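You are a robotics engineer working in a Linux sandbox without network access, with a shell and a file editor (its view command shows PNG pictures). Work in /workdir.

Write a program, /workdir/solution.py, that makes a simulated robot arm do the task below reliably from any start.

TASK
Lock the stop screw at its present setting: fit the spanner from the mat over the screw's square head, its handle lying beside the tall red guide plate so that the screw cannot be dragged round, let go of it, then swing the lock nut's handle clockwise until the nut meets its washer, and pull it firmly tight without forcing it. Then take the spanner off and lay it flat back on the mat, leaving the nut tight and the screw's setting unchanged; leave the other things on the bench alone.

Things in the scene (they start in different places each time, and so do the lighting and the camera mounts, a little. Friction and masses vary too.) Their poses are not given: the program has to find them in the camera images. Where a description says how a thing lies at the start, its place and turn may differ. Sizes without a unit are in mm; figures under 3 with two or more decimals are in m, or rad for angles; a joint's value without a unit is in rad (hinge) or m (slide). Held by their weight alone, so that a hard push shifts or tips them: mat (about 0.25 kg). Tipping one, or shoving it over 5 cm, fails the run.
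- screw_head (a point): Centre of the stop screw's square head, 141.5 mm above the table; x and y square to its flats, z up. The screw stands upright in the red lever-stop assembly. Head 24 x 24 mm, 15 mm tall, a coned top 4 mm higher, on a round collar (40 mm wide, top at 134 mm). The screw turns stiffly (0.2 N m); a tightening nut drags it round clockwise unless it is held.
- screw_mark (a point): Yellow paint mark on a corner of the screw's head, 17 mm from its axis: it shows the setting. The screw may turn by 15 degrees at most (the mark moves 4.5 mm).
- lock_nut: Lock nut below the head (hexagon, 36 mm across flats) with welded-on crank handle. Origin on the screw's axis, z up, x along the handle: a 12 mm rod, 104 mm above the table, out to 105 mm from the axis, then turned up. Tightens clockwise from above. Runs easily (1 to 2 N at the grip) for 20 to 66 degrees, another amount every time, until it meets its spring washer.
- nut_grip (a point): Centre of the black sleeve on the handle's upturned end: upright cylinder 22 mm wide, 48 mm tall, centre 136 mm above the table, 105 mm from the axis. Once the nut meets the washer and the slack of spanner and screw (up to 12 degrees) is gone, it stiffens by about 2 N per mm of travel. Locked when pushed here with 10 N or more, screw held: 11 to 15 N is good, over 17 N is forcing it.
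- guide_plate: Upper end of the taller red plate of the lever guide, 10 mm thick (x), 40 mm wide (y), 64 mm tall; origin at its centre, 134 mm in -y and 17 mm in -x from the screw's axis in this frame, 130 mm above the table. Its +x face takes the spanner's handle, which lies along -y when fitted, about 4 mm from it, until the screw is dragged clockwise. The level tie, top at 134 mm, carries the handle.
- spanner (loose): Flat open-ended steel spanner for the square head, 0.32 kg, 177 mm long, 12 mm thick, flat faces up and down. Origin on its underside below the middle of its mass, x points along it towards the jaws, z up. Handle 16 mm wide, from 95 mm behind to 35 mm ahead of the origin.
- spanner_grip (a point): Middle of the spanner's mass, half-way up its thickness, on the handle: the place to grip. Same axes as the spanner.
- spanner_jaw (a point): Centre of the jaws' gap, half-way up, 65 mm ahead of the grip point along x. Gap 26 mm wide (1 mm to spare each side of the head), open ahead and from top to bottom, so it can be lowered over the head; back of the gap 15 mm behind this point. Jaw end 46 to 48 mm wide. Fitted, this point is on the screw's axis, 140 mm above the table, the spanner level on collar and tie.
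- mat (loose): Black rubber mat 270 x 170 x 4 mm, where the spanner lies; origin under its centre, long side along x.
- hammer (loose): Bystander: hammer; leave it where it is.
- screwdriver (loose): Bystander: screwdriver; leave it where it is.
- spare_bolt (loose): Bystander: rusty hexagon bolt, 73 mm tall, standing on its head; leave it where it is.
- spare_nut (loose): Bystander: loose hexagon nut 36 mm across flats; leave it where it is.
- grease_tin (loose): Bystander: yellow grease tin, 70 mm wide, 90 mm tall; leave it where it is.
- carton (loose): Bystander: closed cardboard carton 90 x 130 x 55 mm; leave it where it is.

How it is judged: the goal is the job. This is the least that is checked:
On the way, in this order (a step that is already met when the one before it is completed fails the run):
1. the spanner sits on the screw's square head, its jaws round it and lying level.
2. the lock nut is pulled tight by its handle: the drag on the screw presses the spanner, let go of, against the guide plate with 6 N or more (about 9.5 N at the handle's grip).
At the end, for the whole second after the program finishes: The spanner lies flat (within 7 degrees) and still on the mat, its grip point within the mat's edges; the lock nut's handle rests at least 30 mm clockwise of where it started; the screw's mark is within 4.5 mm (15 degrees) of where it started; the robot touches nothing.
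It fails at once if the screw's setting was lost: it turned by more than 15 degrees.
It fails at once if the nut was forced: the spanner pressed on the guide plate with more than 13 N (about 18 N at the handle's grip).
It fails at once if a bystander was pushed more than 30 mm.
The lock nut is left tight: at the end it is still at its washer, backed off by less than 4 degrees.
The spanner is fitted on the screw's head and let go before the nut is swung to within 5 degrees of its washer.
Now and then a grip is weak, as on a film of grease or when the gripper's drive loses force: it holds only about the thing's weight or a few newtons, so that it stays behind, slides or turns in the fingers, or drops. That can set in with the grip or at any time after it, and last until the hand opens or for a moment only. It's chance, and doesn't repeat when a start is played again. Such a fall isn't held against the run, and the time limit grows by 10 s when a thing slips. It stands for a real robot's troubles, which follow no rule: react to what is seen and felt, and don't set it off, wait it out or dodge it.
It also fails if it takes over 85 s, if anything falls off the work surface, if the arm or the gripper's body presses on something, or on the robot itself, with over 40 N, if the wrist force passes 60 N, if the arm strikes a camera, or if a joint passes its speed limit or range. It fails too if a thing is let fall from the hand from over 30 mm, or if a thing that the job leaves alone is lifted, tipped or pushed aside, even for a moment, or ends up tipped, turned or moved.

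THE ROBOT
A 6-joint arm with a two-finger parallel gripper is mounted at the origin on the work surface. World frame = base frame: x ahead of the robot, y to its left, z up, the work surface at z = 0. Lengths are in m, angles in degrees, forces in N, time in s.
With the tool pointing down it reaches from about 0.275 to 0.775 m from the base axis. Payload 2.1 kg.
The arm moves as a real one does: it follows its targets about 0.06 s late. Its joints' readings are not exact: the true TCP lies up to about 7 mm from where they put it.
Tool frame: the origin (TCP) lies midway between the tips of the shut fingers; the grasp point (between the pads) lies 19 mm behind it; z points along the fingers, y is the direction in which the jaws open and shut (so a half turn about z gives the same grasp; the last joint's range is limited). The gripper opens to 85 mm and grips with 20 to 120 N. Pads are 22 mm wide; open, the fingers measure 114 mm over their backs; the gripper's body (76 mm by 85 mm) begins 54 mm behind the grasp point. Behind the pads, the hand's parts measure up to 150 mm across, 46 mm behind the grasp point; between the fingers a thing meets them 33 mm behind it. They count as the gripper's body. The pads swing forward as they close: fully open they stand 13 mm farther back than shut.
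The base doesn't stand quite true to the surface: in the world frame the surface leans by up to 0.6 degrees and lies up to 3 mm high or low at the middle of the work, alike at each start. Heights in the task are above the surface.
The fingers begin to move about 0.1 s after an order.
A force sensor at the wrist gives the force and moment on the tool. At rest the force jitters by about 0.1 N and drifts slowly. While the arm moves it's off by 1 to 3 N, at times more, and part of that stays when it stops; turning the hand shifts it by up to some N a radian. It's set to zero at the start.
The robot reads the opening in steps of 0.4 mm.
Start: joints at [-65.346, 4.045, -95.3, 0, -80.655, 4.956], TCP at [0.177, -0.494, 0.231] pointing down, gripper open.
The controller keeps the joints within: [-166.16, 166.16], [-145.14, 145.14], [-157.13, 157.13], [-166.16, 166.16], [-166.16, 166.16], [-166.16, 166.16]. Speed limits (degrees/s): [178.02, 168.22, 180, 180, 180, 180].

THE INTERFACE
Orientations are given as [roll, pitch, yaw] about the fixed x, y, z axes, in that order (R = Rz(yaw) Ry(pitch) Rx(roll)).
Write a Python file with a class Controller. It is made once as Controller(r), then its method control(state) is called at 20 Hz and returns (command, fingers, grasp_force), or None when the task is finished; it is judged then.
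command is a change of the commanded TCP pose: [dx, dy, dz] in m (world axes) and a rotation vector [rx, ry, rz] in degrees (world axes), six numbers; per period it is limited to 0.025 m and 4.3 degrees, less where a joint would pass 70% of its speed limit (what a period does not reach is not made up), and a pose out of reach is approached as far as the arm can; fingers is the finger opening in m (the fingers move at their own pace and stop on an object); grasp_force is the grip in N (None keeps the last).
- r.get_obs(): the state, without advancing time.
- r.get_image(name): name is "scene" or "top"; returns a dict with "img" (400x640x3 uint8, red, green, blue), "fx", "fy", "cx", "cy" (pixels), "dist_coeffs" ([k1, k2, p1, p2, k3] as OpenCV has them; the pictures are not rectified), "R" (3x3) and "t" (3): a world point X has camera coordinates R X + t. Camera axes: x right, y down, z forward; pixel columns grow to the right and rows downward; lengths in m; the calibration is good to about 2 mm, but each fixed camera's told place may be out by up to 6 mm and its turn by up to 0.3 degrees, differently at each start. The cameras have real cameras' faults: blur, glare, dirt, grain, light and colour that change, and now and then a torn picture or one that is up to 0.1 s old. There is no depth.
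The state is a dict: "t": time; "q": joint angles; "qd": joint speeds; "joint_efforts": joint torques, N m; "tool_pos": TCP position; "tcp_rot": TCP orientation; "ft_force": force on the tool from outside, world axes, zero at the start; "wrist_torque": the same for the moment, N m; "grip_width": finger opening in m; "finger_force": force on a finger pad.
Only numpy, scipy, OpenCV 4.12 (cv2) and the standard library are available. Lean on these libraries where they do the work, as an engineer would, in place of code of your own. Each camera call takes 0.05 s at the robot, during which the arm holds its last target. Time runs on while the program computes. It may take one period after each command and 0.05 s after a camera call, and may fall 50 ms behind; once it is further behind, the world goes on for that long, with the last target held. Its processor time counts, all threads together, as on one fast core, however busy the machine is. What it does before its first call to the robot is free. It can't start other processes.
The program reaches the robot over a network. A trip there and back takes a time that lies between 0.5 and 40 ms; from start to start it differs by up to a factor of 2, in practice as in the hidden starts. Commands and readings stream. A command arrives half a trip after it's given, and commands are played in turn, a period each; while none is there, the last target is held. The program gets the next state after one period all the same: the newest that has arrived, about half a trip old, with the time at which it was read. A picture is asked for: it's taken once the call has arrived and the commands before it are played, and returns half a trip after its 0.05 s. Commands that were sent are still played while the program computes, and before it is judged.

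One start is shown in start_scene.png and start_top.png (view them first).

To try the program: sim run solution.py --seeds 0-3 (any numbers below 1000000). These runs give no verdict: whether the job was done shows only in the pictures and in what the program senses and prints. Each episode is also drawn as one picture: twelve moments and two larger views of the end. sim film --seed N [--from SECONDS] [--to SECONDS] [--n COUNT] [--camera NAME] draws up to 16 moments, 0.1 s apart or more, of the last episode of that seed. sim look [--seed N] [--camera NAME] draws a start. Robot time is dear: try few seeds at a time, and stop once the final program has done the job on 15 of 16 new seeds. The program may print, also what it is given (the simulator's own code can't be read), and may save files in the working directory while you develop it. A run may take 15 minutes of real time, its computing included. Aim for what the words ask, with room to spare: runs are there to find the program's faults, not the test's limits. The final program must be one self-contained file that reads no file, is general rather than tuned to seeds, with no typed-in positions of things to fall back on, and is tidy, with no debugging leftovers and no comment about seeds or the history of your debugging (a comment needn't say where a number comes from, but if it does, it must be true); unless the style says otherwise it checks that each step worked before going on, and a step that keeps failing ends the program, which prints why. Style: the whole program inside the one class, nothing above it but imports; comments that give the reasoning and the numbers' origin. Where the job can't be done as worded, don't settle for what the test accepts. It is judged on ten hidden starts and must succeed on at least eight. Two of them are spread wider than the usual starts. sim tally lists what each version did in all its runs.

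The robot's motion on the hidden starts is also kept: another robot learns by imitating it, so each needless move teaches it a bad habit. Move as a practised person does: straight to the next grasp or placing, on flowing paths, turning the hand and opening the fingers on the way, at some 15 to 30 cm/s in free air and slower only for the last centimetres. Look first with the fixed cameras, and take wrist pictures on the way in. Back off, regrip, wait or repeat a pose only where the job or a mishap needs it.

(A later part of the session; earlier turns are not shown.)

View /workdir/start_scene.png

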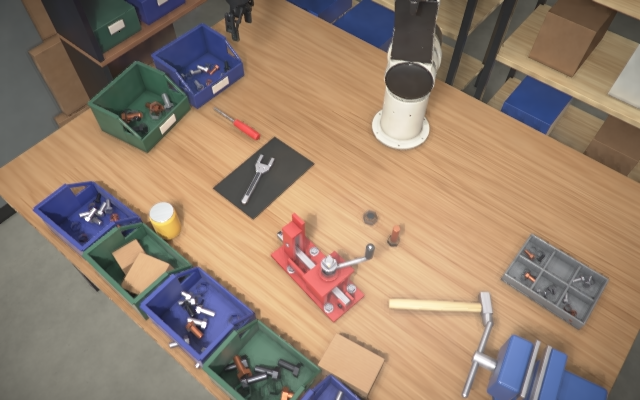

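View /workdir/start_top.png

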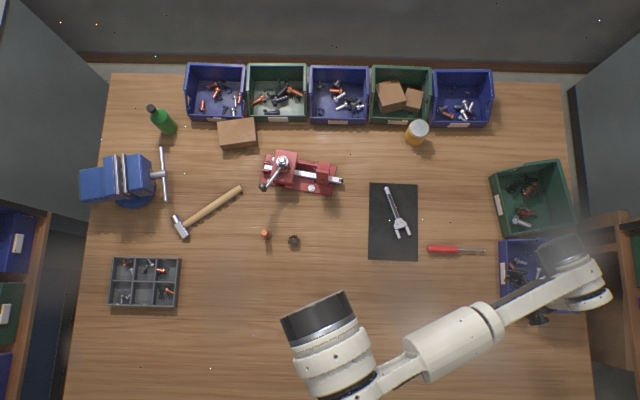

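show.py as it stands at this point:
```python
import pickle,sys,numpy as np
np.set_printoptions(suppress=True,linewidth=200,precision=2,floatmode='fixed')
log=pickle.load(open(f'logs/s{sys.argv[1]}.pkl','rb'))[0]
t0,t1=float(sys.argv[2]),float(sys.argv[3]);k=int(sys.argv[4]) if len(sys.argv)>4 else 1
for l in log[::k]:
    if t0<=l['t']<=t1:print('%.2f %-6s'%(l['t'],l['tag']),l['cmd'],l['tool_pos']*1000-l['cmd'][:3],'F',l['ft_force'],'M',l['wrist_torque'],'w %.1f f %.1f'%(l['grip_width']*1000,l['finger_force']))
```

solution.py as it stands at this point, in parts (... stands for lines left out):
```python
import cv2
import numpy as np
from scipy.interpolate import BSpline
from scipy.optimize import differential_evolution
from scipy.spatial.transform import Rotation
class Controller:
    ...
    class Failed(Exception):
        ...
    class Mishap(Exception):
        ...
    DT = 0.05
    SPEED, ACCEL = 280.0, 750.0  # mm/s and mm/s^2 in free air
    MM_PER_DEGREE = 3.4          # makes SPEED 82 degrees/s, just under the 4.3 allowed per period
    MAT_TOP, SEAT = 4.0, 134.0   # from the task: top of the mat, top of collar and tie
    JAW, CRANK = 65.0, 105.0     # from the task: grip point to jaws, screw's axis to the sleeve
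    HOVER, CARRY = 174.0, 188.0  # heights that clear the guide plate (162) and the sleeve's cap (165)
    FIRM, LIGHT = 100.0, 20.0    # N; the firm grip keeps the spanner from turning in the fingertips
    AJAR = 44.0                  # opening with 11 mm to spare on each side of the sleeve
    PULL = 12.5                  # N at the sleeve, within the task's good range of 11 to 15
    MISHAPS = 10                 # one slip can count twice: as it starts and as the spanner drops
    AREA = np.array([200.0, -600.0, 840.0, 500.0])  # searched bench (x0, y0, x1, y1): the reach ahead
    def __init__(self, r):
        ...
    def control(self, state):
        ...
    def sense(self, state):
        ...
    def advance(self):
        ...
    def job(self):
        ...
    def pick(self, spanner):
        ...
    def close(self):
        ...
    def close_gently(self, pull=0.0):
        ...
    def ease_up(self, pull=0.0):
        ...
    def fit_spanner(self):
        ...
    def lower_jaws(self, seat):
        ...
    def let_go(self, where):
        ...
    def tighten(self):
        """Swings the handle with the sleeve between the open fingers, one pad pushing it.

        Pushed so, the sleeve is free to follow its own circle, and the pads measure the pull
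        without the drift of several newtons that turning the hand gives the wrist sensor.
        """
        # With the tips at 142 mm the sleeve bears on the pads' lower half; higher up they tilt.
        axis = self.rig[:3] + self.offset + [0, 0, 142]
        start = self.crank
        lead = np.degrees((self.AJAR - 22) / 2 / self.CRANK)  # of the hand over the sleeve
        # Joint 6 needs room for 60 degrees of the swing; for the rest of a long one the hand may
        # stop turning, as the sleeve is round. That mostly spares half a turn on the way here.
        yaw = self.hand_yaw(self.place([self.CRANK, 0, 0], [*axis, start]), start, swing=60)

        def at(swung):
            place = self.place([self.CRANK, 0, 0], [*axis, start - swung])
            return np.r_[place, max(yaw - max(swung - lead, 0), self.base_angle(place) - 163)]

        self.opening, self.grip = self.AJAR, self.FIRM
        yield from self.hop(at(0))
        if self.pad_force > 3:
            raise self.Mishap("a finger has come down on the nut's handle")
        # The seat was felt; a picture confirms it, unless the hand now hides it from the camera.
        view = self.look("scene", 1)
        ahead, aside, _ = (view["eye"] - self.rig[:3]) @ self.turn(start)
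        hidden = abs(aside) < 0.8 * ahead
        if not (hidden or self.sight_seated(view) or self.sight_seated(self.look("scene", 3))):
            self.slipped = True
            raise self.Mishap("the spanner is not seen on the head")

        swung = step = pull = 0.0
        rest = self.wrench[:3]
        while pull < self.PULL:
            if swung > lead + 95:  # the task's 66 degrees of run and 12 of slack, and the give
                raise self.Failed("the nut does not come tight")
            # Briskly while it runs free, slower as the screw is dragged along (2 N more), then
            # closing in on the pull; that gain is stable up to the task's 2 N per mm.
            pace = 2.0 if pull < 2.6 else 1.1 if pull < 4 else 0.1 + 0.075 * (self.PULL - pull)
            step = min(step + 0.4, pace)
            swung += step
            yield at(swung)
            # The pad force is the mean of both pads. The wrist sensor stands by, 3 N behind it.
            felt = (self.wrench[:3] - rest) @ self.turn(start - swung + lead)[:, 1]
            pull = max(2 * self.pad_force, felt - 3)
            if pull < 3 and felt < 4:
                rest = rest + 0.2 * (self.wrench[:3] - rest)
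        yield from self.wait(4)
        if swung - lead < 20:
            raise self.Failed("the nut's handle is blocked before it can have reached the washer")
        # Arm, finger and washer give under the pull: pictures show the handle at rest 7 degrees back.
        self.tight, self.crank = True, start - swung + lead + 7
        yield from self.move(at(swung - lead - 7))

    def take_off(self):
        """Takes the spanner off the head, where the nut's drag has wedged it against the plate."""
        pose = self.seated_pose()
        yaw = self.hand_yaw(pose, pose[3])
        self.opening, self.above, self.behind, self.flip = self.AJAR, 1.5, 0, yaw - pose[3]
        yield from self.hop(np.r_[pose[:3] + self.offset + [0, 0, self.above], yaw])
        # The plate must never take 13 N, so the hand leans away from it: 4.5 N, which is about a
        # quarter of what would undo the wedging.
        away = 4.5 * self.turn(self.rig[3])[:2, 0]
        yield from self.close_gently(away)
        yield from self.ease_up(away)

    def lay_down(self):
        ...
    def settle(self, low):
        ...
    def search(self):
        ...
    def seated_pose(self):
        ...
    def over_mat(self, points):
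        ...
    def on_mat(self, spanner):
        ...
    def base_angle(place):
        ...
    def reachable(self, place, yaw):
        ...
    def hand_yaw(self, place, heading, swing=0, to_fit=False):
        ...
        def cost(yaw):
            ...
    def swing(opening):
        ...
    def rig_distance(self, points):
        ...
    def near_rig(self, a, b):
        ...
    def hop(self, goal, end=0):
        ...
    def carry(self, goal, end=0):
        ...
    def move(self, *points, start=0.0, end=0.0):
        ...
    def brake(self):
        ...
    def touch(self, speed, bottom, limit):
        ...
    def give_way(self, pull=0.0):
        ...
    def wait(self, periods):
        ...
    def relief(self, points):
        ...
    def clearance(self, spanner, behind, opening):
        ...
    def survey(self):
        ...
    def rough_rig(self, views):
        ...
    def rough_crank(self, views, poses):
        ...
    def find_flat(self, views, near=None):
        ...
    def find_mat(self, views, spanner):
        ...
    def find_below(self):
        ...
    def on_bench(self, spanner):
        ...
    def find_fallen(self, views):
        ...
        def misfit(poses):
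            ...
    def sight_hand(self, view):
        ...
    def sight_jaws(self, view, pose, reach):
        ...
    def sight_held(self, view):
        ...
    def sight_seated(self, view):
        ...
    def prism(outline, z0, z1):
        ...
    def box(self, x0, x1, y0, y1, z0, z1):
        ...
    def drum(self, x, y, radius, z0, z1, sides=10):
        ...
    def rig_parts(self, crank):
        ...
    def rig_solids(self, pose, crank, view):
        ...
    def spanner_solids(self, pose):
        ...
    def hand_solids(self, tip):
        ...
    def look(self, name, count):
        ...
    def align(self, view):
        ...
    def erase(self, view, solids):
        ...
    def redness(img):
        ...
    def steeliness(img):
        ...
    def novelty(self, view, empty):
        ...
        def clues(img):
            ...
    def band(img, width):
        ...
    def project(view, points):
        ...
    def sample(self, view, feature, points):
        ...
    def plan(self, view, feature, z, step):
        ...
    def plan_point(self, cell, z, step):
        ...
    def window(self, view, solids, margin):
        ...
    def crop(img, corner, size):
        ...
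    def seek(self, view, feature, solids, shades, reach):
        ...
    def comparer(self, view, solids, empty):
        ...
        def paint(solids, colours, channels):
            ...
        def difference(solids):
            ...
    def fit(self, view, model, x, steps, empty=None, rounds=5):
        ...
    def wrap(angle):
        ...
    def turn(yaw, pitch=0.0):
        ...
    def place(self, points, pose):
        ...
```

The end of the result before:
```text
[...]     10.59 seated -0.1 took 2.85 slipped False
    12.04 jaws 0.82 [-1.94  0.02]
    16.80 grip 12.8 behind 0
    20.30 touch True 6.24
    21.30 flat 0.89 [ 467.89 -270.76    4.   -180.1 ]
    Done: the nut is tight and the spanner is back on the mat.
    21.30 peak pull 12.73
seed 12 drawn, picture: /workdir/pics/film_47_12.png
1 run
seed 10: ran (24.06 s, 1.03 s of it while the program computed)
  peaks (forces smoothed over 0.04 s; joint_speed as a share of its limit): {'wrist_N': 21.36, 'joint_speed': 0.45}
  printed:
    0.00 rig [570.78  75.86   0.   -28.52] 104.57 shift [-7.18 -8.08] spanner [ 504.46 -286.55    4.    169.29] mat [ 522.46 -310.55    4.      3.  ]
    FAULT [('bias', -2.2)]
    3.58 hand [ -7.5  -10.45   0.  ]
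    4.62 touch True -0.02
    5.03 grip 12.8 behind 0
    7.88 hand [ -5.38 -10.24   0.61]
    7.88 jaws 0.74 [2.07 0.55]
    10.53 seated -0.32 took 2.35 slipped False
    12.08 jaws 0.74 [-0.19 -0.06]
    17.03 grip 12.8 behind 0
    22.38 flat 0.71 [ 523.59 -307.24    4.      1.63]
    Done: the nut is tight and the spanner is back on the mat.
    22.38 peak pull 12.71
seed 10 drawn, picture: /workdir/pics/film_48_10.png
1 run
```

```bash
cd /workdir && python3 show.py 12 8.1 10.7 1; echo; python3 show.py 10 8.5 9.8 1; echo; python3 show.py 10 17 18.2 1; python3 show.py 101 8.9 10.1 2
```

```text
8.14 fit_span.lower_ja.lower_ja [563.03  43.11 150.99 -49.09] [ 0.36 -0.42  1.47] F [ 0.77 -0.35 -0.91] M [ 0.24 -0.07 -0.07] w 12.8 f 98.2
8.19 fit_span.lower_ja.lower_ja [563.03  43.11 150.19 -49.09] [ 0.44 -0.33  1.54] F [1.15 0.18 0.28] M [ 0.34 -0.10 -0.08] w 12.8 f 98.4
8.24 fit_span.lower_ja.lower_ja [563.03  43.11 150.19 -49.09] [ 0.53 -0.23  0.91] F [1.81 0.16 1.10] M [ 0.39 -0.16 -0.13] w 12.8 f 98.5
8.29 fit_span.lower_ja.lower_ja [563.03  43.11 150.19 -49.09] [ 0.50 -0.19  0.64] F [ 1.94 -0.22  1.76] M [ 0.37 -0.20 -0.16] w 12.8 f 98.5
8.34 fit_span.lower_ja.lower_ja [563.03  43.11 150.19 -49.09] [ 0.49 -0.17  0.64] F [ 1.96 -0.15  1.78] M [ 0.36 -0.21 -0.14] w 12.8 f 98.5
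8.39 fit_span.lower_ja.lower_ja [563.03  43.11 152.19 -49.09] [ 0.47 -0.14 -1.36] F [ 2.56 -0.37  1.67] M [ 0.34 -0.28 -0.16] w 12.8 f 98.5
8.44 fit_span.lower_ja.lower_ja.wait [564.13  43.51 152.19 -49.09] [-0.81 -0.58 -1.01] F [ 3.04 -0.47 -0.05] M [ 0.23 -0.52 -0.20] w 12.8 f 98.4
8.49 fit_span.lower_ja.lower_ja.wait [564.13  43.51 152.19 -49.09] [-0.51 -0.39 -0.25] F [ 0.95 -0.31 -1.56] M [ 0.09 -0.09 -0.07] w 12.8 f 98.1
8.54 fit_span.lower_ja.lower_ja [564.13  43.51 152.19 -49.09] [-0.23 -0.20 -0.07] F [ 0.79 -0.17 -2.09] M [ 0.11 -0.06 -0.06] w 12.8 f 98.0
8.59 fit_span.lower_ja.lower_ja [564.13  43.51 151.39 -49.09] [-0.25 -0.15  0.55] F [ 0.74 -0.30 -2.13] M [ 0.14 -0.10 -0.09] w 12.8 f 98.1
8.64 fit_span.lower_ja.lower_ja [564.13  43.51 150.59 -49.09] [-0.21 -0.14  1.12] F [ 0.45  0.07 -1.63] M [ 0.19 -0.03 -0.06] w 12.8 f 98.1
8.69 fit_span.lower_ja.lower_ja [564.13  43.51 149.79 -49.09] [ 0.10 -0.09  1.48] F [ 0.43  0.27 -1.05] M [ 0.28 -0.02 -0.08] w 12.8 f 98.1
8.74 fit_span.lower_ja.lower_ja [564.13  43.51 148.99 -49.09] [ 0.27 -0.04  1.56] F [1.12 0.54 0.14] M [ 0.36 -0.08 -0.10] w 12.8 f 98.3
8.79 fit_span.lower_ja.lower_ja [564.13  43.51 148.99 -49.09] [ 0.33 -0.05  0.86] F [1.44 0.27 1.64] M [ 0.45 -0.10 -0.11] w 12.8 f 98.5
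8.84 fit_span.lower_ja.lower_ja [564.13  43.51 148.99 -49.09] [ 0.30 -0.07  0.58] F [1.52 0.00 2.40] M [ 0.42 -0.13 -0.11] w 12.8 f 98.6
8.89 fit_span.lower_ja.lower_ja [564.13  43.51 148.99 -49.09] [ 0.30 -0.05  0.57] F [ 1.45 -0.11  2.59] M [ 0.42 -0.13 -0.13] w 12.8 f 98.6
8.94 fit_span.lower_ja.lower_ja [564.13  43.51 150.99 -49.09] [ 0.30 -0.05 -1.41] F [1.79 0.02 2.42] M [ 0.43 -0.17 -0.12] w 12.8 f 98.6
8.99 fit_span.lower_ja.lower_ja.wait [565.23  43.92 150.99 -49.09] [-0.95 -0.48 -1.08] F [ 2.33 -0.02  0.59] M [ 0.35 -0.33 -0.17] w 12.8 f 98.5
9.04 fit_span.lower_ja.lower_ja.wait [565.23  43.92 150.99 -49.09] [-0.65 -0.33 -0.31] F [ 0.42  0.23 -1.08] M [ 0.23  0.00 -0.05] w 12.8 f 98.1
9.09 fit_span.lower_ja.lower_ja [565.23  43.92 150.99 -49.09] [-0.26 -0.18 -0.12] F [ 0.73 -0.16 -2.13] M [ 0.13 -0.10 -0.05] w 12.8 f 98.0
9.14 fit_span.lower_ja.lower_ja [565.23  43.92 150.19 -49.09] [-0.27 -0.15  0.52] F [ 0.82 -0.35 -1.79] M [ 0.11 -0.09 -0.05] w 12.8 f 98.1
9.19 fit_span.lower_ja.lower_ja [565.23  43.92 149.39 -49.09] [-0.23 -0.16  1.11] F [ 0.14 -0.67 -0.97] M [ 0.10  0.03 -0.02] w 12.8 f 98.2
9.24 fit_span.lower_ja.lower_ja [565.23  43.92 148.59 -49.09] [-0.03 -0.12  1.51] F [-0.68 -0.51  0.44] M [0.21 0.24 0.03] w 12.8 f 98.4
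9.29 fit_span.lower_ja.lower_ja [565.23  43.92 148.59 -49.09] [ 0.07 -0.12  0.89] F [-0.37 -0.68  2.02] M [0.28 0.28 0.03] w 12.8 f 98.6
9.34 fit_span.lower_ja.lower_ja [565.23  43.92 148.59 -49.09] [ 0.05 -0.12  0.59] F [-0.37 -0.91  2.79] M [0.28 0.27 0.00] w 12.8 f 98.7
9.39 fit_span.lower_ja.lower_ja [565.23  43.92 148.59 -49.09] [ 0.07 -0.12  0.57] F [-0.67 -0.88  2.93] M [0.30 0.32 0.04] w 12.8 f 98.7
9.44 fit_span.lower_ja.lower_ja [565.23  43.92 150.59 -49.09] [ 0.08 -0.11 -1.42] F [-0.53 -0.86  2.81] M [0.28 0.29 0.02] w 12.8 f 98.7
9.49 fit_span.lower_ja.lower_ja.wait [566.32  44.33 150.59 -49.09] [-1.16 -0.53 -1.11] F [ 0.06 -0.73  1.09] M [ 0.21  0.14 -0.02] w 12.8 f 98.5
9.54 fit_span.lower_ja.lower_ja.wait [566.32  44.33 150.59 -49.09] [-0.77 -0.40 -0.35] F [-0.99 -0.83 -0.92] M [0.08 0.27 0.06] w 12.8 f 98.2
9.59 fit_span.lower_ja.lower_ja [566.32  44.33 150.59 -49.09] [-0.23 -0.21 -0.14] F [ 0.51 -0.45 -2.96] M [ 0.01 -0.05 -0.02] w 12.8 f 97.9
9.64 fit_span.lower_ja.lower_ja [566.32  44.33 149.79 -49.09] [-0.23 -0.19  0.49] F [ 0.18 -0.50 -3.20] M [ 0.01 -0.04 -0.02] w 12.8 f 97.9
9.69 fit_span.lower_ja.lower_ja [566.32  44.33 148.99 -49.09] [-0.09 -0.18  1.03] F [ 0.07 -0.63 -3.15] M [ 0.01 -0.02 -0.03] w 12.8 f 97.9
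9.74 fit_span.lower_ja.lower_ja [566.32  44.33 148.19 -49.09] [ 0.24 -0.13  1.36] F [ 0.42 -0.49 -2.94] M [ 0.01 -0.05 -0.01] w 12.8 f 97.9
9.79 fit_span.lower_ja.lower_ja [566.32  44.33 147.39 -49.09] [ 0.27 -0.12  1.36] F [ 0.32 -0.32 -3.23] M [-0.01 -0.03 -0.02] w 12.8 f 97.9
9.84 fit_span.lower_ja.lower_ja [566.32  44.33 146.59 -49.09] [ 0.17 -0.14  1.24] F [ 0.06 -0.38 -3.16] M [ 0.00 -0.02 -0.02] w 12.8 f 97.9
9.89 fit_span.lower_ja.lower_ja [566.32  44.33 145.79 -49.09] [ 0.07 -0.15  1.11] F [ 0.15 -0.66 -3.27] M [ 0.01 -0.02  0.00] w 12.8 f 97.9
9.94 fit_span.lower_ja.lower_ja [566.32  44.33 144.99 -49.09] [ 0.05 -0.15  1.06] F [ 0.14 -0.56 -3.06] M [-0.00 -0.01 -0.01] w 12.8 f 97.9
9.99 fit_span.lower_ja.lower_ja [566.32  44.33 144.19 -49.09] [ 0.06 -0.15  1.05] F [ 0.10 -0.41 -3.04] M [-0.00 -0.02 -0.02] w 12.8 f 97.9
10.04 fit_span.lower_ja.lower_ja [566.32  44.33 143.39 -49.09] [ 0.05 -0.16  1.05] F [ 0.19 -0.80 -3.04] M [ 0.01 -0.03 -0.03] w 12.8 f 97.9
10.09 fit_span.lower_ja.lower_ja [566.32  44.33 142.59 -49.09] [ 0.05 -0.15  1.05] F [ 0.27 -0.65 -3.40] M [ 0.01 -0.02 -0.02] w 12.8 f 97.9
10.14 fit_span.lower_ja.lower_ja [566.32  44.33 141.79 -49.09] [ 0.05 -0.16  1.06] F [ 0.16 -0.58 -3.27] M [ 0.00 -0.03 -0.04] w 12.8 f 97.9
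10.19 fit_span.lower_ja.lower_ja [566.32  44.33 140.99 -49.09] [ 0.05 -0.17  1.05] F [ 0.22 -0.67 -3.18] M [-0.01 -0.02 -0.03] w 12.8 f 97.9
10.24 fit_span.lower_ja.lower_ja [566.32  44.33 140.19 -49.09] [ 0.05 -0.15  1.06] F [ 0.36 -0.58 -3.35] M [ 0.00 -0.02 -0.01] w 12.8 f 97.9
10.29 fit_span.lower_ja.lower_ja [566.32  44.33 139.39 -49.09] [ 0.05 -0.16  1.06] F [ 0.26 -0.54 -3.56] M [-0.00 -0.01 -0.02] w 12.8 f 97.9
10.34 fit_span.lower_ja.lower_ja [566.32  44.33 138.59 -49.09] [ 0.04 -0.17  1.04] F [ 0.25 -0.47 -3.22] M [ 0.01  0.01 -0.01] w 12.8 f 97.9
10.39 fit_span.lower_ja.lower_ja [566.32  44.33 137.79 -49.09] [ 0.05 -0.15  1.06] F [ 0.14 -0.37 -3.12] M [ 0.00 -0.03 -0.04] w 12.8 f 97.9
10.44 fit_span.lower_ja.lower_ja [566.32  44.33 136.99 -49.09] [ 0.05 -0.15  1.05] F [ 0.21 -0.46 -3.10] M [ 0.00 -0.03 -0.03] w 12.8 f 97.9
10.49 fit_span.lower_ja.lower_ja [566.32  44.33 136.19 -49.09] [ 0.03 -0.16  1.04] F [ 0.27 -0.43 -3.21] M [ 0.02 -0.00 -0.02] w 12.8 f 97.9
10.54 fit_span.lower_ja.lower_ja [566.32  44.33 135.39 -49.09] [ 0.04 -0.15  1.06] F [-0.38 -0.06 -1.99] M [ 0.04  0.00 -0.02] w 12.8 f 98.0
10.59 fit_span.let_go.wait [566.32  44.33 134.59 -49.09] [ 0.05 -0.15  1.70] F [-4.36  0.79 14.54] M [ 0.24  0.75 -0.03] w 12.8 f 100.2
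10.64 fit_span.let_go.wait [566.32  44.33 134.59 -49.09] [ 0.08 -0.15  1.72] F [-6.20 -0.02 14.86] M [ 0.09  1.11 -0.04] w 12.8 f 100.2
10.69 fit_span.let_go.wait [566.32  44.33 134.59 -49.09] [ 0.07 -0.14  1.71] F [-6.37 -0.09 14.73] M [ 0.07  1.16 -0.04] w 12.8 f 100.2

8.53 fit_span.lower_ja.lower_ja [ 535.60    5.49  151.97 -118.02] [ 0.25 -0.48  1.62] F [ 1.10  1.57 -3.39] M [-0.07  0.03 -0.06] w 12.8 f 97.9
8.58 fit_span.lower_ja.lower_ja [ 535.60    5.49  151.17 -118.02] [ 0.25 -0.43  1.66] F [ 0.96  1.62 -2.86] M [-0.00  0.05 -0.06] w 12.8 f 98.0
8.63 fit_span.lower_ja.lower_ja [ 535.60    5.49  150.37 -118.02] [ 0.19 -0.37  1.62] F [ 0.33  1.98 -1.59] M [ 0.10  0.15 -0.01] w 12.8 f 98.1
8.68 fit_span.lower_ja.lower_ja [ 535.60    5.49  149.57 -118.02] [ 0.15 -0.29  1.57] F [-0.19  1.99 -0.67] M [0.21 0.24 0.02] w 12.8 f 98.3
8.73 fit_span.lower_ja.lower_ja [ 535.60    5.49  149.57 -118.02] [ 0.11 -0.22  0.83] F [-0.43  2.35  0.41] M [0.38 0.28 0.06] w 12.8 f 98.5
8.78 fit_span.lower_ja.lower_ja [ 535.60    5.49  149.57 -118.02] [-0.00 -0.15  0.47] F [-0.70  2.28  0.64] M [0.36 0.32 0.08] w 12.8 f 98.5
8.83 fit_span.lower_ja.lower_ja [ 535.60    5.49  149.57 -118.02] [-0.00 -0.13  0.44] F [-0.93  2.16  0.80] M [0.33 0.34 0.10] w 12.8 f 98.5
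8.88 fit_span.lower_ja.lower_ja [ 535.60    5.49  151.57 -118.02] [-0.02 -0.11 -1.57] F [-0.71  2.18  0.85] M [0.34 0.30 0.07] w 12.8 f 98.5
8.93 fit_span.lower_ja.lower_ja.wait [ 534.44    5.66  151.57 -118.02] [ 0.83 -0.27 -1.26] F [ 0.05  2.54 -1.57] M [0.30 0.15 0.00] w 12.8 f 98.3
8.98 fit_span.lower_ja.lower_ja.wait [ 534.44    5.66  151.57 -118.02] [ 0.51 -0.15 -0.66] F [ 0.83  2.24 -2.95] M [ 0.07  0.07 -0.03] w 12.8 f 98.0
9.03 fit_span.lower_ja.lower_ja [ 534.44    5.66  151.57 -118.02] [ 0.25 -0.09 -0.23] F [ 1.05  1.75 -3.30] M [-0.02  0.04 -0.07] w 12.8 f 97.9
9.08 fit_span.lower_ja.lower_ja [ 534.44    5.66  150.77 -118.02] [ 0.20 -0.09  0.74] F [ 1.36  1.54 -3.04] M [-0.05  0.03 -0.06] w 12.8 f 97.9
9.13 fit_span.lower_ja.lower_ja [ 534.44    5.66  149.97 -118.02] [ 0.04 -0.11  1.32] F [ 1.18  1.65 -3.28] M [-0.07  0.05 -0.07] w 12.8 f 97.9
9.18 fit_span.lower_ja.lower_ja [ 534.44    5.66  149.17 -118.02] [ 0.10 -0.10  1.62] F [ 1.07  1.48 -2.55] M [ 0.01  0.11 -0.06] w 12.8 f 98.0
9.23 fit_span.lower_ja.lower_ja [ 534.44    5.66  148.37 -118.02] [ 0.11 -0.10  1.71] F [ 0.54  0.63 -0.07] M [ 0.01  0.14 -0.03] w 12.8 f 98.4
9.28 fit_span.lower_ja.lower_ja [ 534.44    5.66  148.37 -118.02] [ 0.14 -0.11  1.06] F [0.15 0.21 1.56] M [ 0.00  0.16 -0.01] w 12.8 f 98.6
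9.33 fit_span.lower_ja.lower_ja [ 534.44    5.66  148.37 -118.02] [ 0.15 -0.12  0.80] F [ 0.10 -0.15  2.26] M [ 0.03  0.15 -0.02] w 12.8 f 98.7
9.38 fit_span.lower_ja.lower_ja [ 534.44    5.66  148.37 -118.02] [ 0.15 -0.12  0.75] F [-0.03 -0.09  2.49] M [ 0.00  0.20 -0.01] w 12.8 f 98.7
9.43 fit_span.lower_ja.lower_ja [ 534.44    5.66  150.37 -118.02] [ 0.15 -0.12 -1.25] F [ 0.13 -0.01  2.38] M [ 0.01  0.16 -0.01] w 12.8 f 98.7
9.48 fit_span.lower_ja.lower_ja.wait [ 533.28    5.83  150.37 -118.02] [ 1.07 -0.29 -0.98] F [1.98 1.18 0.42] M [ 0.22 -0.19 -0.14] w 12.8 f 98.5
9.53 fit_span.lower_ja.lower_ja.wait [ 533.28    5.83  150.37 -118.02] [ 0.84 -0.21 -0.37] F [ 2.29  1.67 -1.14] M [ 0.07 -0.21 -0.13] w 12.8 f 98.3
9.58 fit_span.lower_ja.lower_ja [ 533.28    5.83  150.37 -118.02] [ 0.39 -0.16 -0.04] F [ 1.02  1.67 -3.62] M [-0.08  0.05 -0.05] w 12.8 f 97.9
9.63 fit_span.lower_ja.lower_ja [ 533.28    5.83  149.57 -118.02] [ 0.01 -0.15  0.68] F [ 1.60  1.87 -3.52] M [-0.06  0.00 -0.07] w 12.8 f 97.9
9.68 fit_span.lower_ja.lower_ja [ 533.28    5.83  148.77 -118.02] [-0.24 -0.18  1.13] F [ 1.15  1.79 -3.55] M [-0.06  0.05 -0.07] w 12.8 f 97.9
9.73 fit_span.lower_ja.lower_ja [ 533.28    5.83  147.97 -118.02] [-0.17 -0.17  1.34] F [ 1.36  1.62 -3.44] M [-0.06  0.02 -0.06] w 12.8 f 97.9
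9.78 fit_span.lower_ja.lower_ja [ 533.28    5.83  147.17 -118.02] [-0.09 -0.15  1.37] F [ 1.17  1.43 -3.45] M [-0.07  0.04 -0.06] w 12.8 f 97.9

17.03 take_off.ease_up [ 533.13    9.06  136.11 -119.89] [-0.39  0.27  0.66] F [-5.35  3.06  8.55] M [ 0.27  1.29 -0.01] w 12.8 f 91.0
17.08 take_off.ease_up [ 532.90    9.01  137.31 -119.86] [-0.14  0.32 -0.45] F [-4.47  2.67  2.14] M [ 0.18  1.15 -0.04] w 12.8 f 98.2
17.13 take_off.ease_up [ 532.73    8.93  138.51 -119.85] [-0.03  0.42 -1.50] F [-0.84  3.29 -5.00] M [ 0.27  0.44 -0.06] w 12.8 f 97.9
17.18 take_off.ease_up [ 532.85    8.90  139.71 -119.84] [-0.30  0.48 -2.18] F [ 2.52  6.30 -8.14] M [ 0.70 -0.17 -0.12] w 12.8 f 97.9
17.23 take_off.ease_up [ 533.25    9.11  140.91 -119.88] [-0.83  0.37 -2.60] F [  3.63   7.65 -10.85] M [ 0.79 -0.33 -0.19] w 12.8 f 97.9
17.28 take_off.ease_up [ 533.73    9.42  142.11 -119.95] [-1.32  0.09 -2.70] F [  1.87   6.52 -12.55] M [ 0.40  0.06 -0.15] w 12.4 f 97.9
17.33 take_off.ease_up [ 534.07    9.65  143.31 -120.01] [-1.68 -0.10 -2.77] F [  0.50   4.32 -14.60] M [-0.13  0.45 -0.16] w 12.4 f 97.9
17.38 take_off.ease_up [ 534.30    9.70  144.51 -120.06] [-1.89 -0.15 -2.84] F [ -1.12   3.13 -14.28] M [-0.36  0.80 -0.07] w 12.4 f 97.9
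17.43 take_off.ease_up [ 534.40    9.66  145.71 -120.06] [-1.84 -0.15 -2.91] F [ -2.41   3.00 -14.26] M [-0.33  1.07  0.01] w 12.4 f 97.9
17.48 take_off.ease_up [ 534.40    9.61  146.91 -120.02] [-1.66 -0.08 -2.85] F [ -3.26   3.34 -14.08] M [-0.25  1.20  0.07] w 12.4 f 98.0
17.53 take_off.ease_up [ 534.33    9.58  148.11 -119.94] [-1.39 -0.02 -2.63] F [ -3.84   4.06 -13.67] M [-0.14  1.27  0.12] w 12.4 f 98.0
17.58 take_off.ease_up [ 534.22    9.61  149.31 -119.82] [-1.14 -0.05 -2.38] F [ -3.46   3.90 -12.67] M [-0.06  1.21  0.12] w 12.4 f 98.2
17.63 take_off.ease_up [ 534.13    9.63  150.51 -119.71] [-0.90 -0.06 -2.08] F [ -3.54   3.68 -10.74] M [-0.03  1.07  0.13] w 12.4 f 98.4
17.68 take_off.ease_up [ 534.04    9.63  151.71 -119.60] [-0.61 -0.04 -1.72] F [-3.29  3.56 -8.45] M [0.07 0.95 0.13] w 12.4 f 98.7
17.73 take_off.ease_up [ 533.97    9.62  152.91 -119.48] [-0.23 -0.07 -1.30] F [-2.60  3.09 -5.75] M [0.20 0.82 0.16] w 12.4 f 99.1
17.78 take_off.ease_up [ 533.64    9.74  155.11 -119.35] [ 1.00 -0.41 -1.58] F [ 1.82  1.86 -4.08] M [-0.05 -0.05 -0.05] w 12.4 f 99.3
17.83 take_off.ease_up [ 533.66    9.77  158.31 -119.34] [ 0.96 -0.48 -2.45] F [ 1.55  1.77 -3.80] M [-0.07  0.02 -0.08] w 12.4 f 99.4
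17.88 lay_down [ 533.66    9.79  162.51 -119.36] [ 0.52 -0.55 -3.65] F [ 1.14  1.42 -4.43] M [-0.05  0.04 -0.08] w 12.4 f 99.3
17.93 lay_down [ 533.64    9.45  168.56 -119.42] [ 0.31 -0.25 -5.63] F [ 1.51  1.25 -4.55] M [-0.07  0.02 -0.07] w 12.4 f 99.3
17.98 lay_down [ 533.55    7.67  176.21 -119.73] [ 0.14  1.42 -7.66] F [ 2.06  1.84 -4.57] M [ 0.01  0.02 -0.06] w 12.4 f 99.3
18.03 lay_down [ 533.30    2.56  183.89 -120.62] [ 0.30  5.29 -7.97] F [ 1.65  3.07 -4.29] M [ 0.11  0.04 -0.05] w 12.4 f 99.3
18.08 lay_down [ 532.85   -6.70  188.15 -122.23] [ 1.03 10.49 -4.21] F [ 1.23  3.80 -2.66] M [ 0.20  0.05 -0.04] w 12.4 f 99.4
18.13 lay_down [ 532.28  -18.35  188.61 -124.26] [ 2.15 14.01  1.39] F [ 2.14  3.37 -1.02] M [ 0.15  0.00 -0.06] w 12.4 f 99.4
18.18 lay_down [ 531.69  -30.38  188.61 -126.36] [ 2.71 14.58  3.68] F [ 1.43  2.50 -2.93] M [ 0.00  0.00 -0.07] w 12.4 f 99.4
8.96 fit_span.lower_ja.lower_ja [627.09  18.25 150.77 -91.67] [ 0.30 -0.52  1.83] F [ 1.60  0.43 -2.93] M [-0.04  0.03  0.09] w 12.8 f 97.9
9.06 fit_span.lower_ja.lower_ja [627.09  18.25 149.17 -91.67] [ 0.30 -0.47  1.79] F [ 1.83 -0.33 -0.59] M [-0.03  0.03  0.05] w 12.8 f 98.2
9.16 fit_span.lower_ja.lower_ja [627.09  18.25 148.37 -91.67] [ 0.43 -0.49  1.26] F [ 1.47 -1.27  3.10] M [0.01 0.14 0.07] w 12.8 f 98.7
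9.26 fit_span.lower_ja.lower_ja [627.09  18.25 148.37 -91.67] [ 0.34 -0.41  0.88] F [ 0.43 -0.02 -3.20] M [-0.21  0.24  0.11] w 12.8 f 97.9
9.36 fit_span.lower_ja.lower_ja [626.92  18.22 146.77 -91.60] [ 0.04 -0.16  1.01] F [ 1.30  0.85 -3.19] M [-0.01  0.09  0.09] w 12.8 f 98.0
9.46 fit_span.lower_ja.lower_ja [626.92  18.22 145.17 -91.60] [-0.10 -0.08  0.75] F [ 1.53  0.43 -2.97] M [-0.03  0.04  0.06] w 12.8 f 98.0
9.56 fit_span.lower_ja.lower_ja [626.92  18.22 143.57 -91.60] [-0.06 -0.09  0.77] F [ 1.52  0.55 -3.03] M [-0.04  0.03  0.07] w 12.8 f 98.0
9.66 fit_span.lower_ja.lower_ja [626.92  18.22 141.97 -91.60] [ 0.01 -0.07  0.89] F [ 1.55  0.43 -3.01] M [-0.05  0.04  0.06] w 12.8 f 98.0
9.76 fit_span.lower_ja.lower_ja [626.92  18.22 140.37 -91.60] [ 0.02 -0.07  0.96] F [ 1.66  0.41 -2.92] M [-0.04  0.05  0.06] w 12.8 f 98.0
9.86 fit_span.lower_ja.lower_ja [626.92  18.22 138.77 -91.60] [ 0.03 -0.07  1.00] F [ 1.30  0.49 -2.67] M [-0.05  0.04  0.07] w 12.8 f 98.0
9.96 fit_span.lower_ja.lower_ja [626.92  18.22 137.17 -91.60] [ 0.03 -0.08  1.00] F [ 1.65  0.50 -2.83] M [-0.03  0.05  0.05] w 12.8 f 98.0
10.06 fit_span.let_go.wait [626.92  18.22 135.57 -91.60] [ 0.08 -0.05  1.41] F [-1.82  2.17 12.65] M [0.21 0.61 0.09] w 12.8 f 100.0
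```

```bash
cd /workdir && python3 show.py 10 18.2 21.6 2 | cut -c1-170; sim tally | tail -4
```

```text
18.23 lay_down [ 531.10  -42.42  188.61 -128.45] [ 2.57 13.72  3.80] F [ 1.78  0.98 -3.97] M [-0.04  0.04 -0.08] w 12.4 f 99.4
18.33 lay_down [ 529.92  -66.48  188.61 -132.65] [ 1.62 12.25  2.87] F [ 1.84  1.79 -3.70] M [-0.08  0.05 -0.07] w 12.4 f 99.2
18.43 lay_down [ 528.74  -90.55  188.61 -136.84] [ 1.28 11.95  2.55] F [ 1.13  2.43 -3.78] M [-0.07  0.14 -0.08] w 12.0 f 91.4
18.53 lay_down [ 527.56 -114.62  188.61 -141.04] [ 1.29 11.91  2.60] F [ 2.11  1.74 -3.65] M [-0.06  0.03 -0.08] w 12.0 f 98.0
18.63 lay_down [ 526.38 -138.69  188.61 -145.23] [ 1.27 11.86  2.64] F [ 1.97  1.93 -5.13] M [-0.05  0.05 -0.07] w 11.6 f 98.0
18.73 lay_down [ 525.20 -162.76  188.61 -149.42] [ 1.23 11.84  2.64] F [ 2.18  2.55 -4.62] M [-0.05  0.06 -0.09] w 11.6 f 98.0
18.83 lay_down [ 524.02 -186.82  188.41 -153.62] [ 1.18 11.79  2.81] F [ 2.78  2.00 -5.18] M [-0.05  0.06 -0.10] w 11.6 f 98.0
18.93 lay_down [ 522.85 -210.78  185.89 -157.79] [ 1.21 11.65  4.55] F [ 2.33  1.80 -2.90] M [-0.07  0.05 -0.08] w 11.6 f 98.0
19.03 lay_down [ 521.70 -234.25  179.80 -161.88] [ 1.04 11.31  6.86] F [ 3.60  2.41 -3.64] M [-0.05  0.09 -0.08] w 11.6 f 98.0
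19.13 lay_down [ 520.61 -256.52  169.29 -165.76] [ 1.05 10.42  9.42] F [ 2.41  2.22 -2.74] M [-0.07  0.07 -0.09] w 11.6 f 98.0
19.23 lay_down [ 519.63 -276.48  153.76 -169.24] [ 1.02  8.83 12.18] F [ 4.28  0.80 -2.86] M [-0.08  0.09 -0.07] w 11.6 f 98.0
19.33 lay_down [ 518.82 -292.92  133.38 -172.11] [ 0.89  6.57 14.63] F [ 3.49  1.28 -3.39] M [-0.09  0.10 -0.05] w 11.6 f 98.0
19.43 lay_down.settle.move [ 518.24 -304.71  111.99 -174.16] [ 0.61  3.76 13.78] F [ 3.80  1.17 -3.26] M [-0.12  0.08 -0.07] w 11.6 f 98.0
19.53 lay_down.settle.move [ 517.84 -313.00   96.28 -175.61] [0.07 2.36 9.57] F [ 2.98  1.20 -3.90] M [-0.08  0.10 -0.07] w 11.6 f 98.0
19.63 lay_down.settle.move [ 517.56 -318.65   85.56 -176.59] [-0.33  1.75  5.88] F [ 3.36  1.32 -4.14] M [-0.06  0.10 -0.08] w 11.6 f 98.0
19.73 lay_down.settle [ 517.45 -321.00   81.11 -177.00] [-0.35  0.16  1.71] F [ 4.21  1.56 -4.83] M [-0.11  0.08 -0.06] w 11.6 f 98.0
19.83 lay_down.settle [ 517.45 -321.00   75.11 -177.00] [ 0.61 -1.02  4.61] F [ 3.93  1.51 -2.66] M [-0.05  0.07 -0.09] w 11.6 f 98.0
19.93 lay_down.settle [ 517.38 -321.01   69.11 -177.00] [ 1.22 -1.08  5.73] F [ 3.98  1.28 -3.25] M [-0.04  0.08 -0.08] w 11.6 f 98.0
20.03 lay_down.settle [ 517.38 -321.01   63.11 -177.00] [ 0.62 -0.57  4.69] F [ 3.63  1.12 -3.65] M [-0.05  0.09 -0.09] w 11.6 f 98.0
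20.13 lay_down.settle [ 517.38 -321.01   57.11 -177.00] [ 0.30 -0.34  3.86] F [ 3.86  1.68 -3.96] M [-0.02  0.09 -0.08] w 11.6 f 98.0
20.23 lay_down.settle [ 517.38 -321.01   51.11 -177.00] [ 0.19 -0.26  3.54] F [ 3.52  1.54 -3.36] M [-0.03  0.09 -0.07] w 11.6 f 98.0
20.33 lay_down.settle [ 517.38 -321.01   45.11 -177.00] [ 0.14 -0.24  3.44] F [ 4.10  1.55 -3.85] M [-0.03  0.09 -0.07] w 11.6 f 98.0
20.43 lay_down.settle [ 517.38 -321.01   39.11 -177.00] [ 0.12 -0.22  3.40] F [ 3.62  1.32 -3.47] M [-0.04  0.09 -0.07] w 11.6 f 98.0
20.53 lay_down.settle [ 517.38 -321.01   33.11 -177.00] [ 0.10 -0.20  3.36] F [ 4.05  1.37 -3.52] M [-0.03  0.09 -0.06] w 11.6 f 98.0
20.63 lay_down.settle [ 517.38 -321.01   27.11 -177.00] [ 0.09 -0.19  3.32] F [ 3.91  1.34 -3.84] M [-0.03  0.08 -0.07] w 11.6 f 98.0
20.73 lay_down.settle [ 517.38 -321.01   21.85 -177.00] [ 0.02 -0.15  2.65] F [ 4.17  1.30 -4.08] M [-0.03  0.07 -0.07] w 11.6 f 98.0
20.83 lay_down.settle [ 517.38 -321.01   18.52 -177.00] [-0.17 -0.05  1.33] F [ 3.84  1.42 -4.16] M [-0.03  0.10 -0.08] w 11.6 f 98.0
20.93 lay_down.settle [ 517.38 -321.01   16.58 -177.00] [-0.09 -0.10  0.80] F [ 3.98  1.53 -3.73] M [-0.04  0.08 -0.07] w 11.6 f 98.0
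21.03 lay_down.settle [ 517.38 -321.01   14.98 -177.00] [ 0.13 -0.21  1.15] F [ 3.82  1.58 -3.38] M [-0.04  0.10 -0.08] w 11.6 f 98.0
21.13 lay_down.settle [ 517.38 -321.01   13.38 -177.00] [ 0.23 -0.26  1.38] F [ 3.75  1.55 -3.37] M [-0.04  0.09 -0.08] w 11.6 f 98.0
21.23 lay_down.settle [ 517.38 -321.01   11.78 -177.00] [ 0.18 -0.24  1.29] F [ 3.37  1.38 -2.95] M [-0.08  0.08 -0.08] w 11.6 f 98.1
21.33 lay_down.settle [ 517.11 -321.08   10.18 -177.00] [ 0.41 -0.13  1.27] F [ 2.79  1.20 -0.97] M [-0.09  0.11 -0.10] w 11.6 f 98.3
21.43 lay_down.let_go.wait [ 516.77 -321.17    9.38 -177.00] [ 0.76 -0.10  1.80] F [-1.63  4.40 18.93] M [ 0.51  0.94 -0.11] w 12.0 f 101.0
21.53 lay_down.move [ 516.77 -321.17    9.38 -177.00] [ 0.99 -0.20  1.34] F [ 4.27  1.42 -0.01] M [-0.09  0.04 -0.08] w 17.8 f 0.0
version 7, dev.py: 10 runs, on seeds 1,4,10-15; peak wrist force 24 N, highest fall 87 mm, largest shift of a thing to be left alone 0 mm
version 8, dev2.py: 2 runs, on seeds 100-101; peak wrist force 30 N, highest fall 0 mm, largest shift of a thing to be left alone 0 mm
version 9, dev.py: 3 runs, on seeds 10,12,101; peak wrist force 22 N, highest fall 0 mm, largest shift of a thing to be left alone 0 mm
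The program as it stands hasn't run.
```

```bash
cd /workdir && python3 - <<'E'
s=open('solution.py').read()
def rep(old,new):
    global s
    assert s.count(old)==1,old
    s=s.replace(old,new)
rep('''        # The plate must never take 13 N, so the hand leans away from it: 4.5 N, which is about a
        # quarter of what would undo the wedging.
''','''        # The plate must never take 13 N, so the hand leans away from it all the while, with a force
        # that is well above the sensor's drift.
''')
rep("# Arm, finger and washer give under the pull: pictures show the handle at rest 7 degrees back.",
    "# Arm, spanner and washer give under the pull: pictures show the handle at rest 7 degrees back.")
open('solution.py','w').write(s)
E
cp solution.py v4_solution.py; sim run solution.py --seeds 200-203
```

```text
seed 200: ran (25.45 s, 0.97 s of it while the program computed)
  peaks (forces smoothed over 0.04 s; joint_speed as a share of its limit): {'wrist_N': 26.33, 'joint_speed': 0.47}
  printed:
    At 17.1 s: the spanner has left the fingers.
    Done: the nut is tight and the spanner is back on the mat.
seed 201: ran (23.57 s, 0.96 s of it while the program computed)
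  peaks (forces smoothed over 0.04 s; joint_speed as a share of its limit): {'wrist_N': 21.91, 'joint_speed': 0.47}
  printed:
    Done: the nut is tight and the spanner is back on the mat.
seed 202: ran (24.45 s, 0.93 s of it while the program computed)
  peaks (forces smoothed over 0.04 s; joint_speed as a share of its limit): {'wrist_N': 21.71, 'joint_speed': 0.24}
  printed:
    Done: the nut is tight and the spanner is back on the mat.
seed 203: ran (16.54 s, 0.92 s of it while the program computed)
  peaks (forces smoothed over 0.04 s; joint_speed as a share of its limit): {'wrist_N': 29.09, 'joint_speed': 0.48}
  printed:
    Stopped: the nut's handle is blocked before it can have reached the washer.
seed 200 drawn, picture: /workdir/pics/film_52_200.png
seed 201 drawn, picture: /workdir/pics/film_52_201.png
seed 202 drawn, picture: /workdir/pics/film_52_202.png
seed 203 drawn, picture: /workdir/pics/film_52_203.png
4 run
```

View /workdir/pics/film_52_203.png

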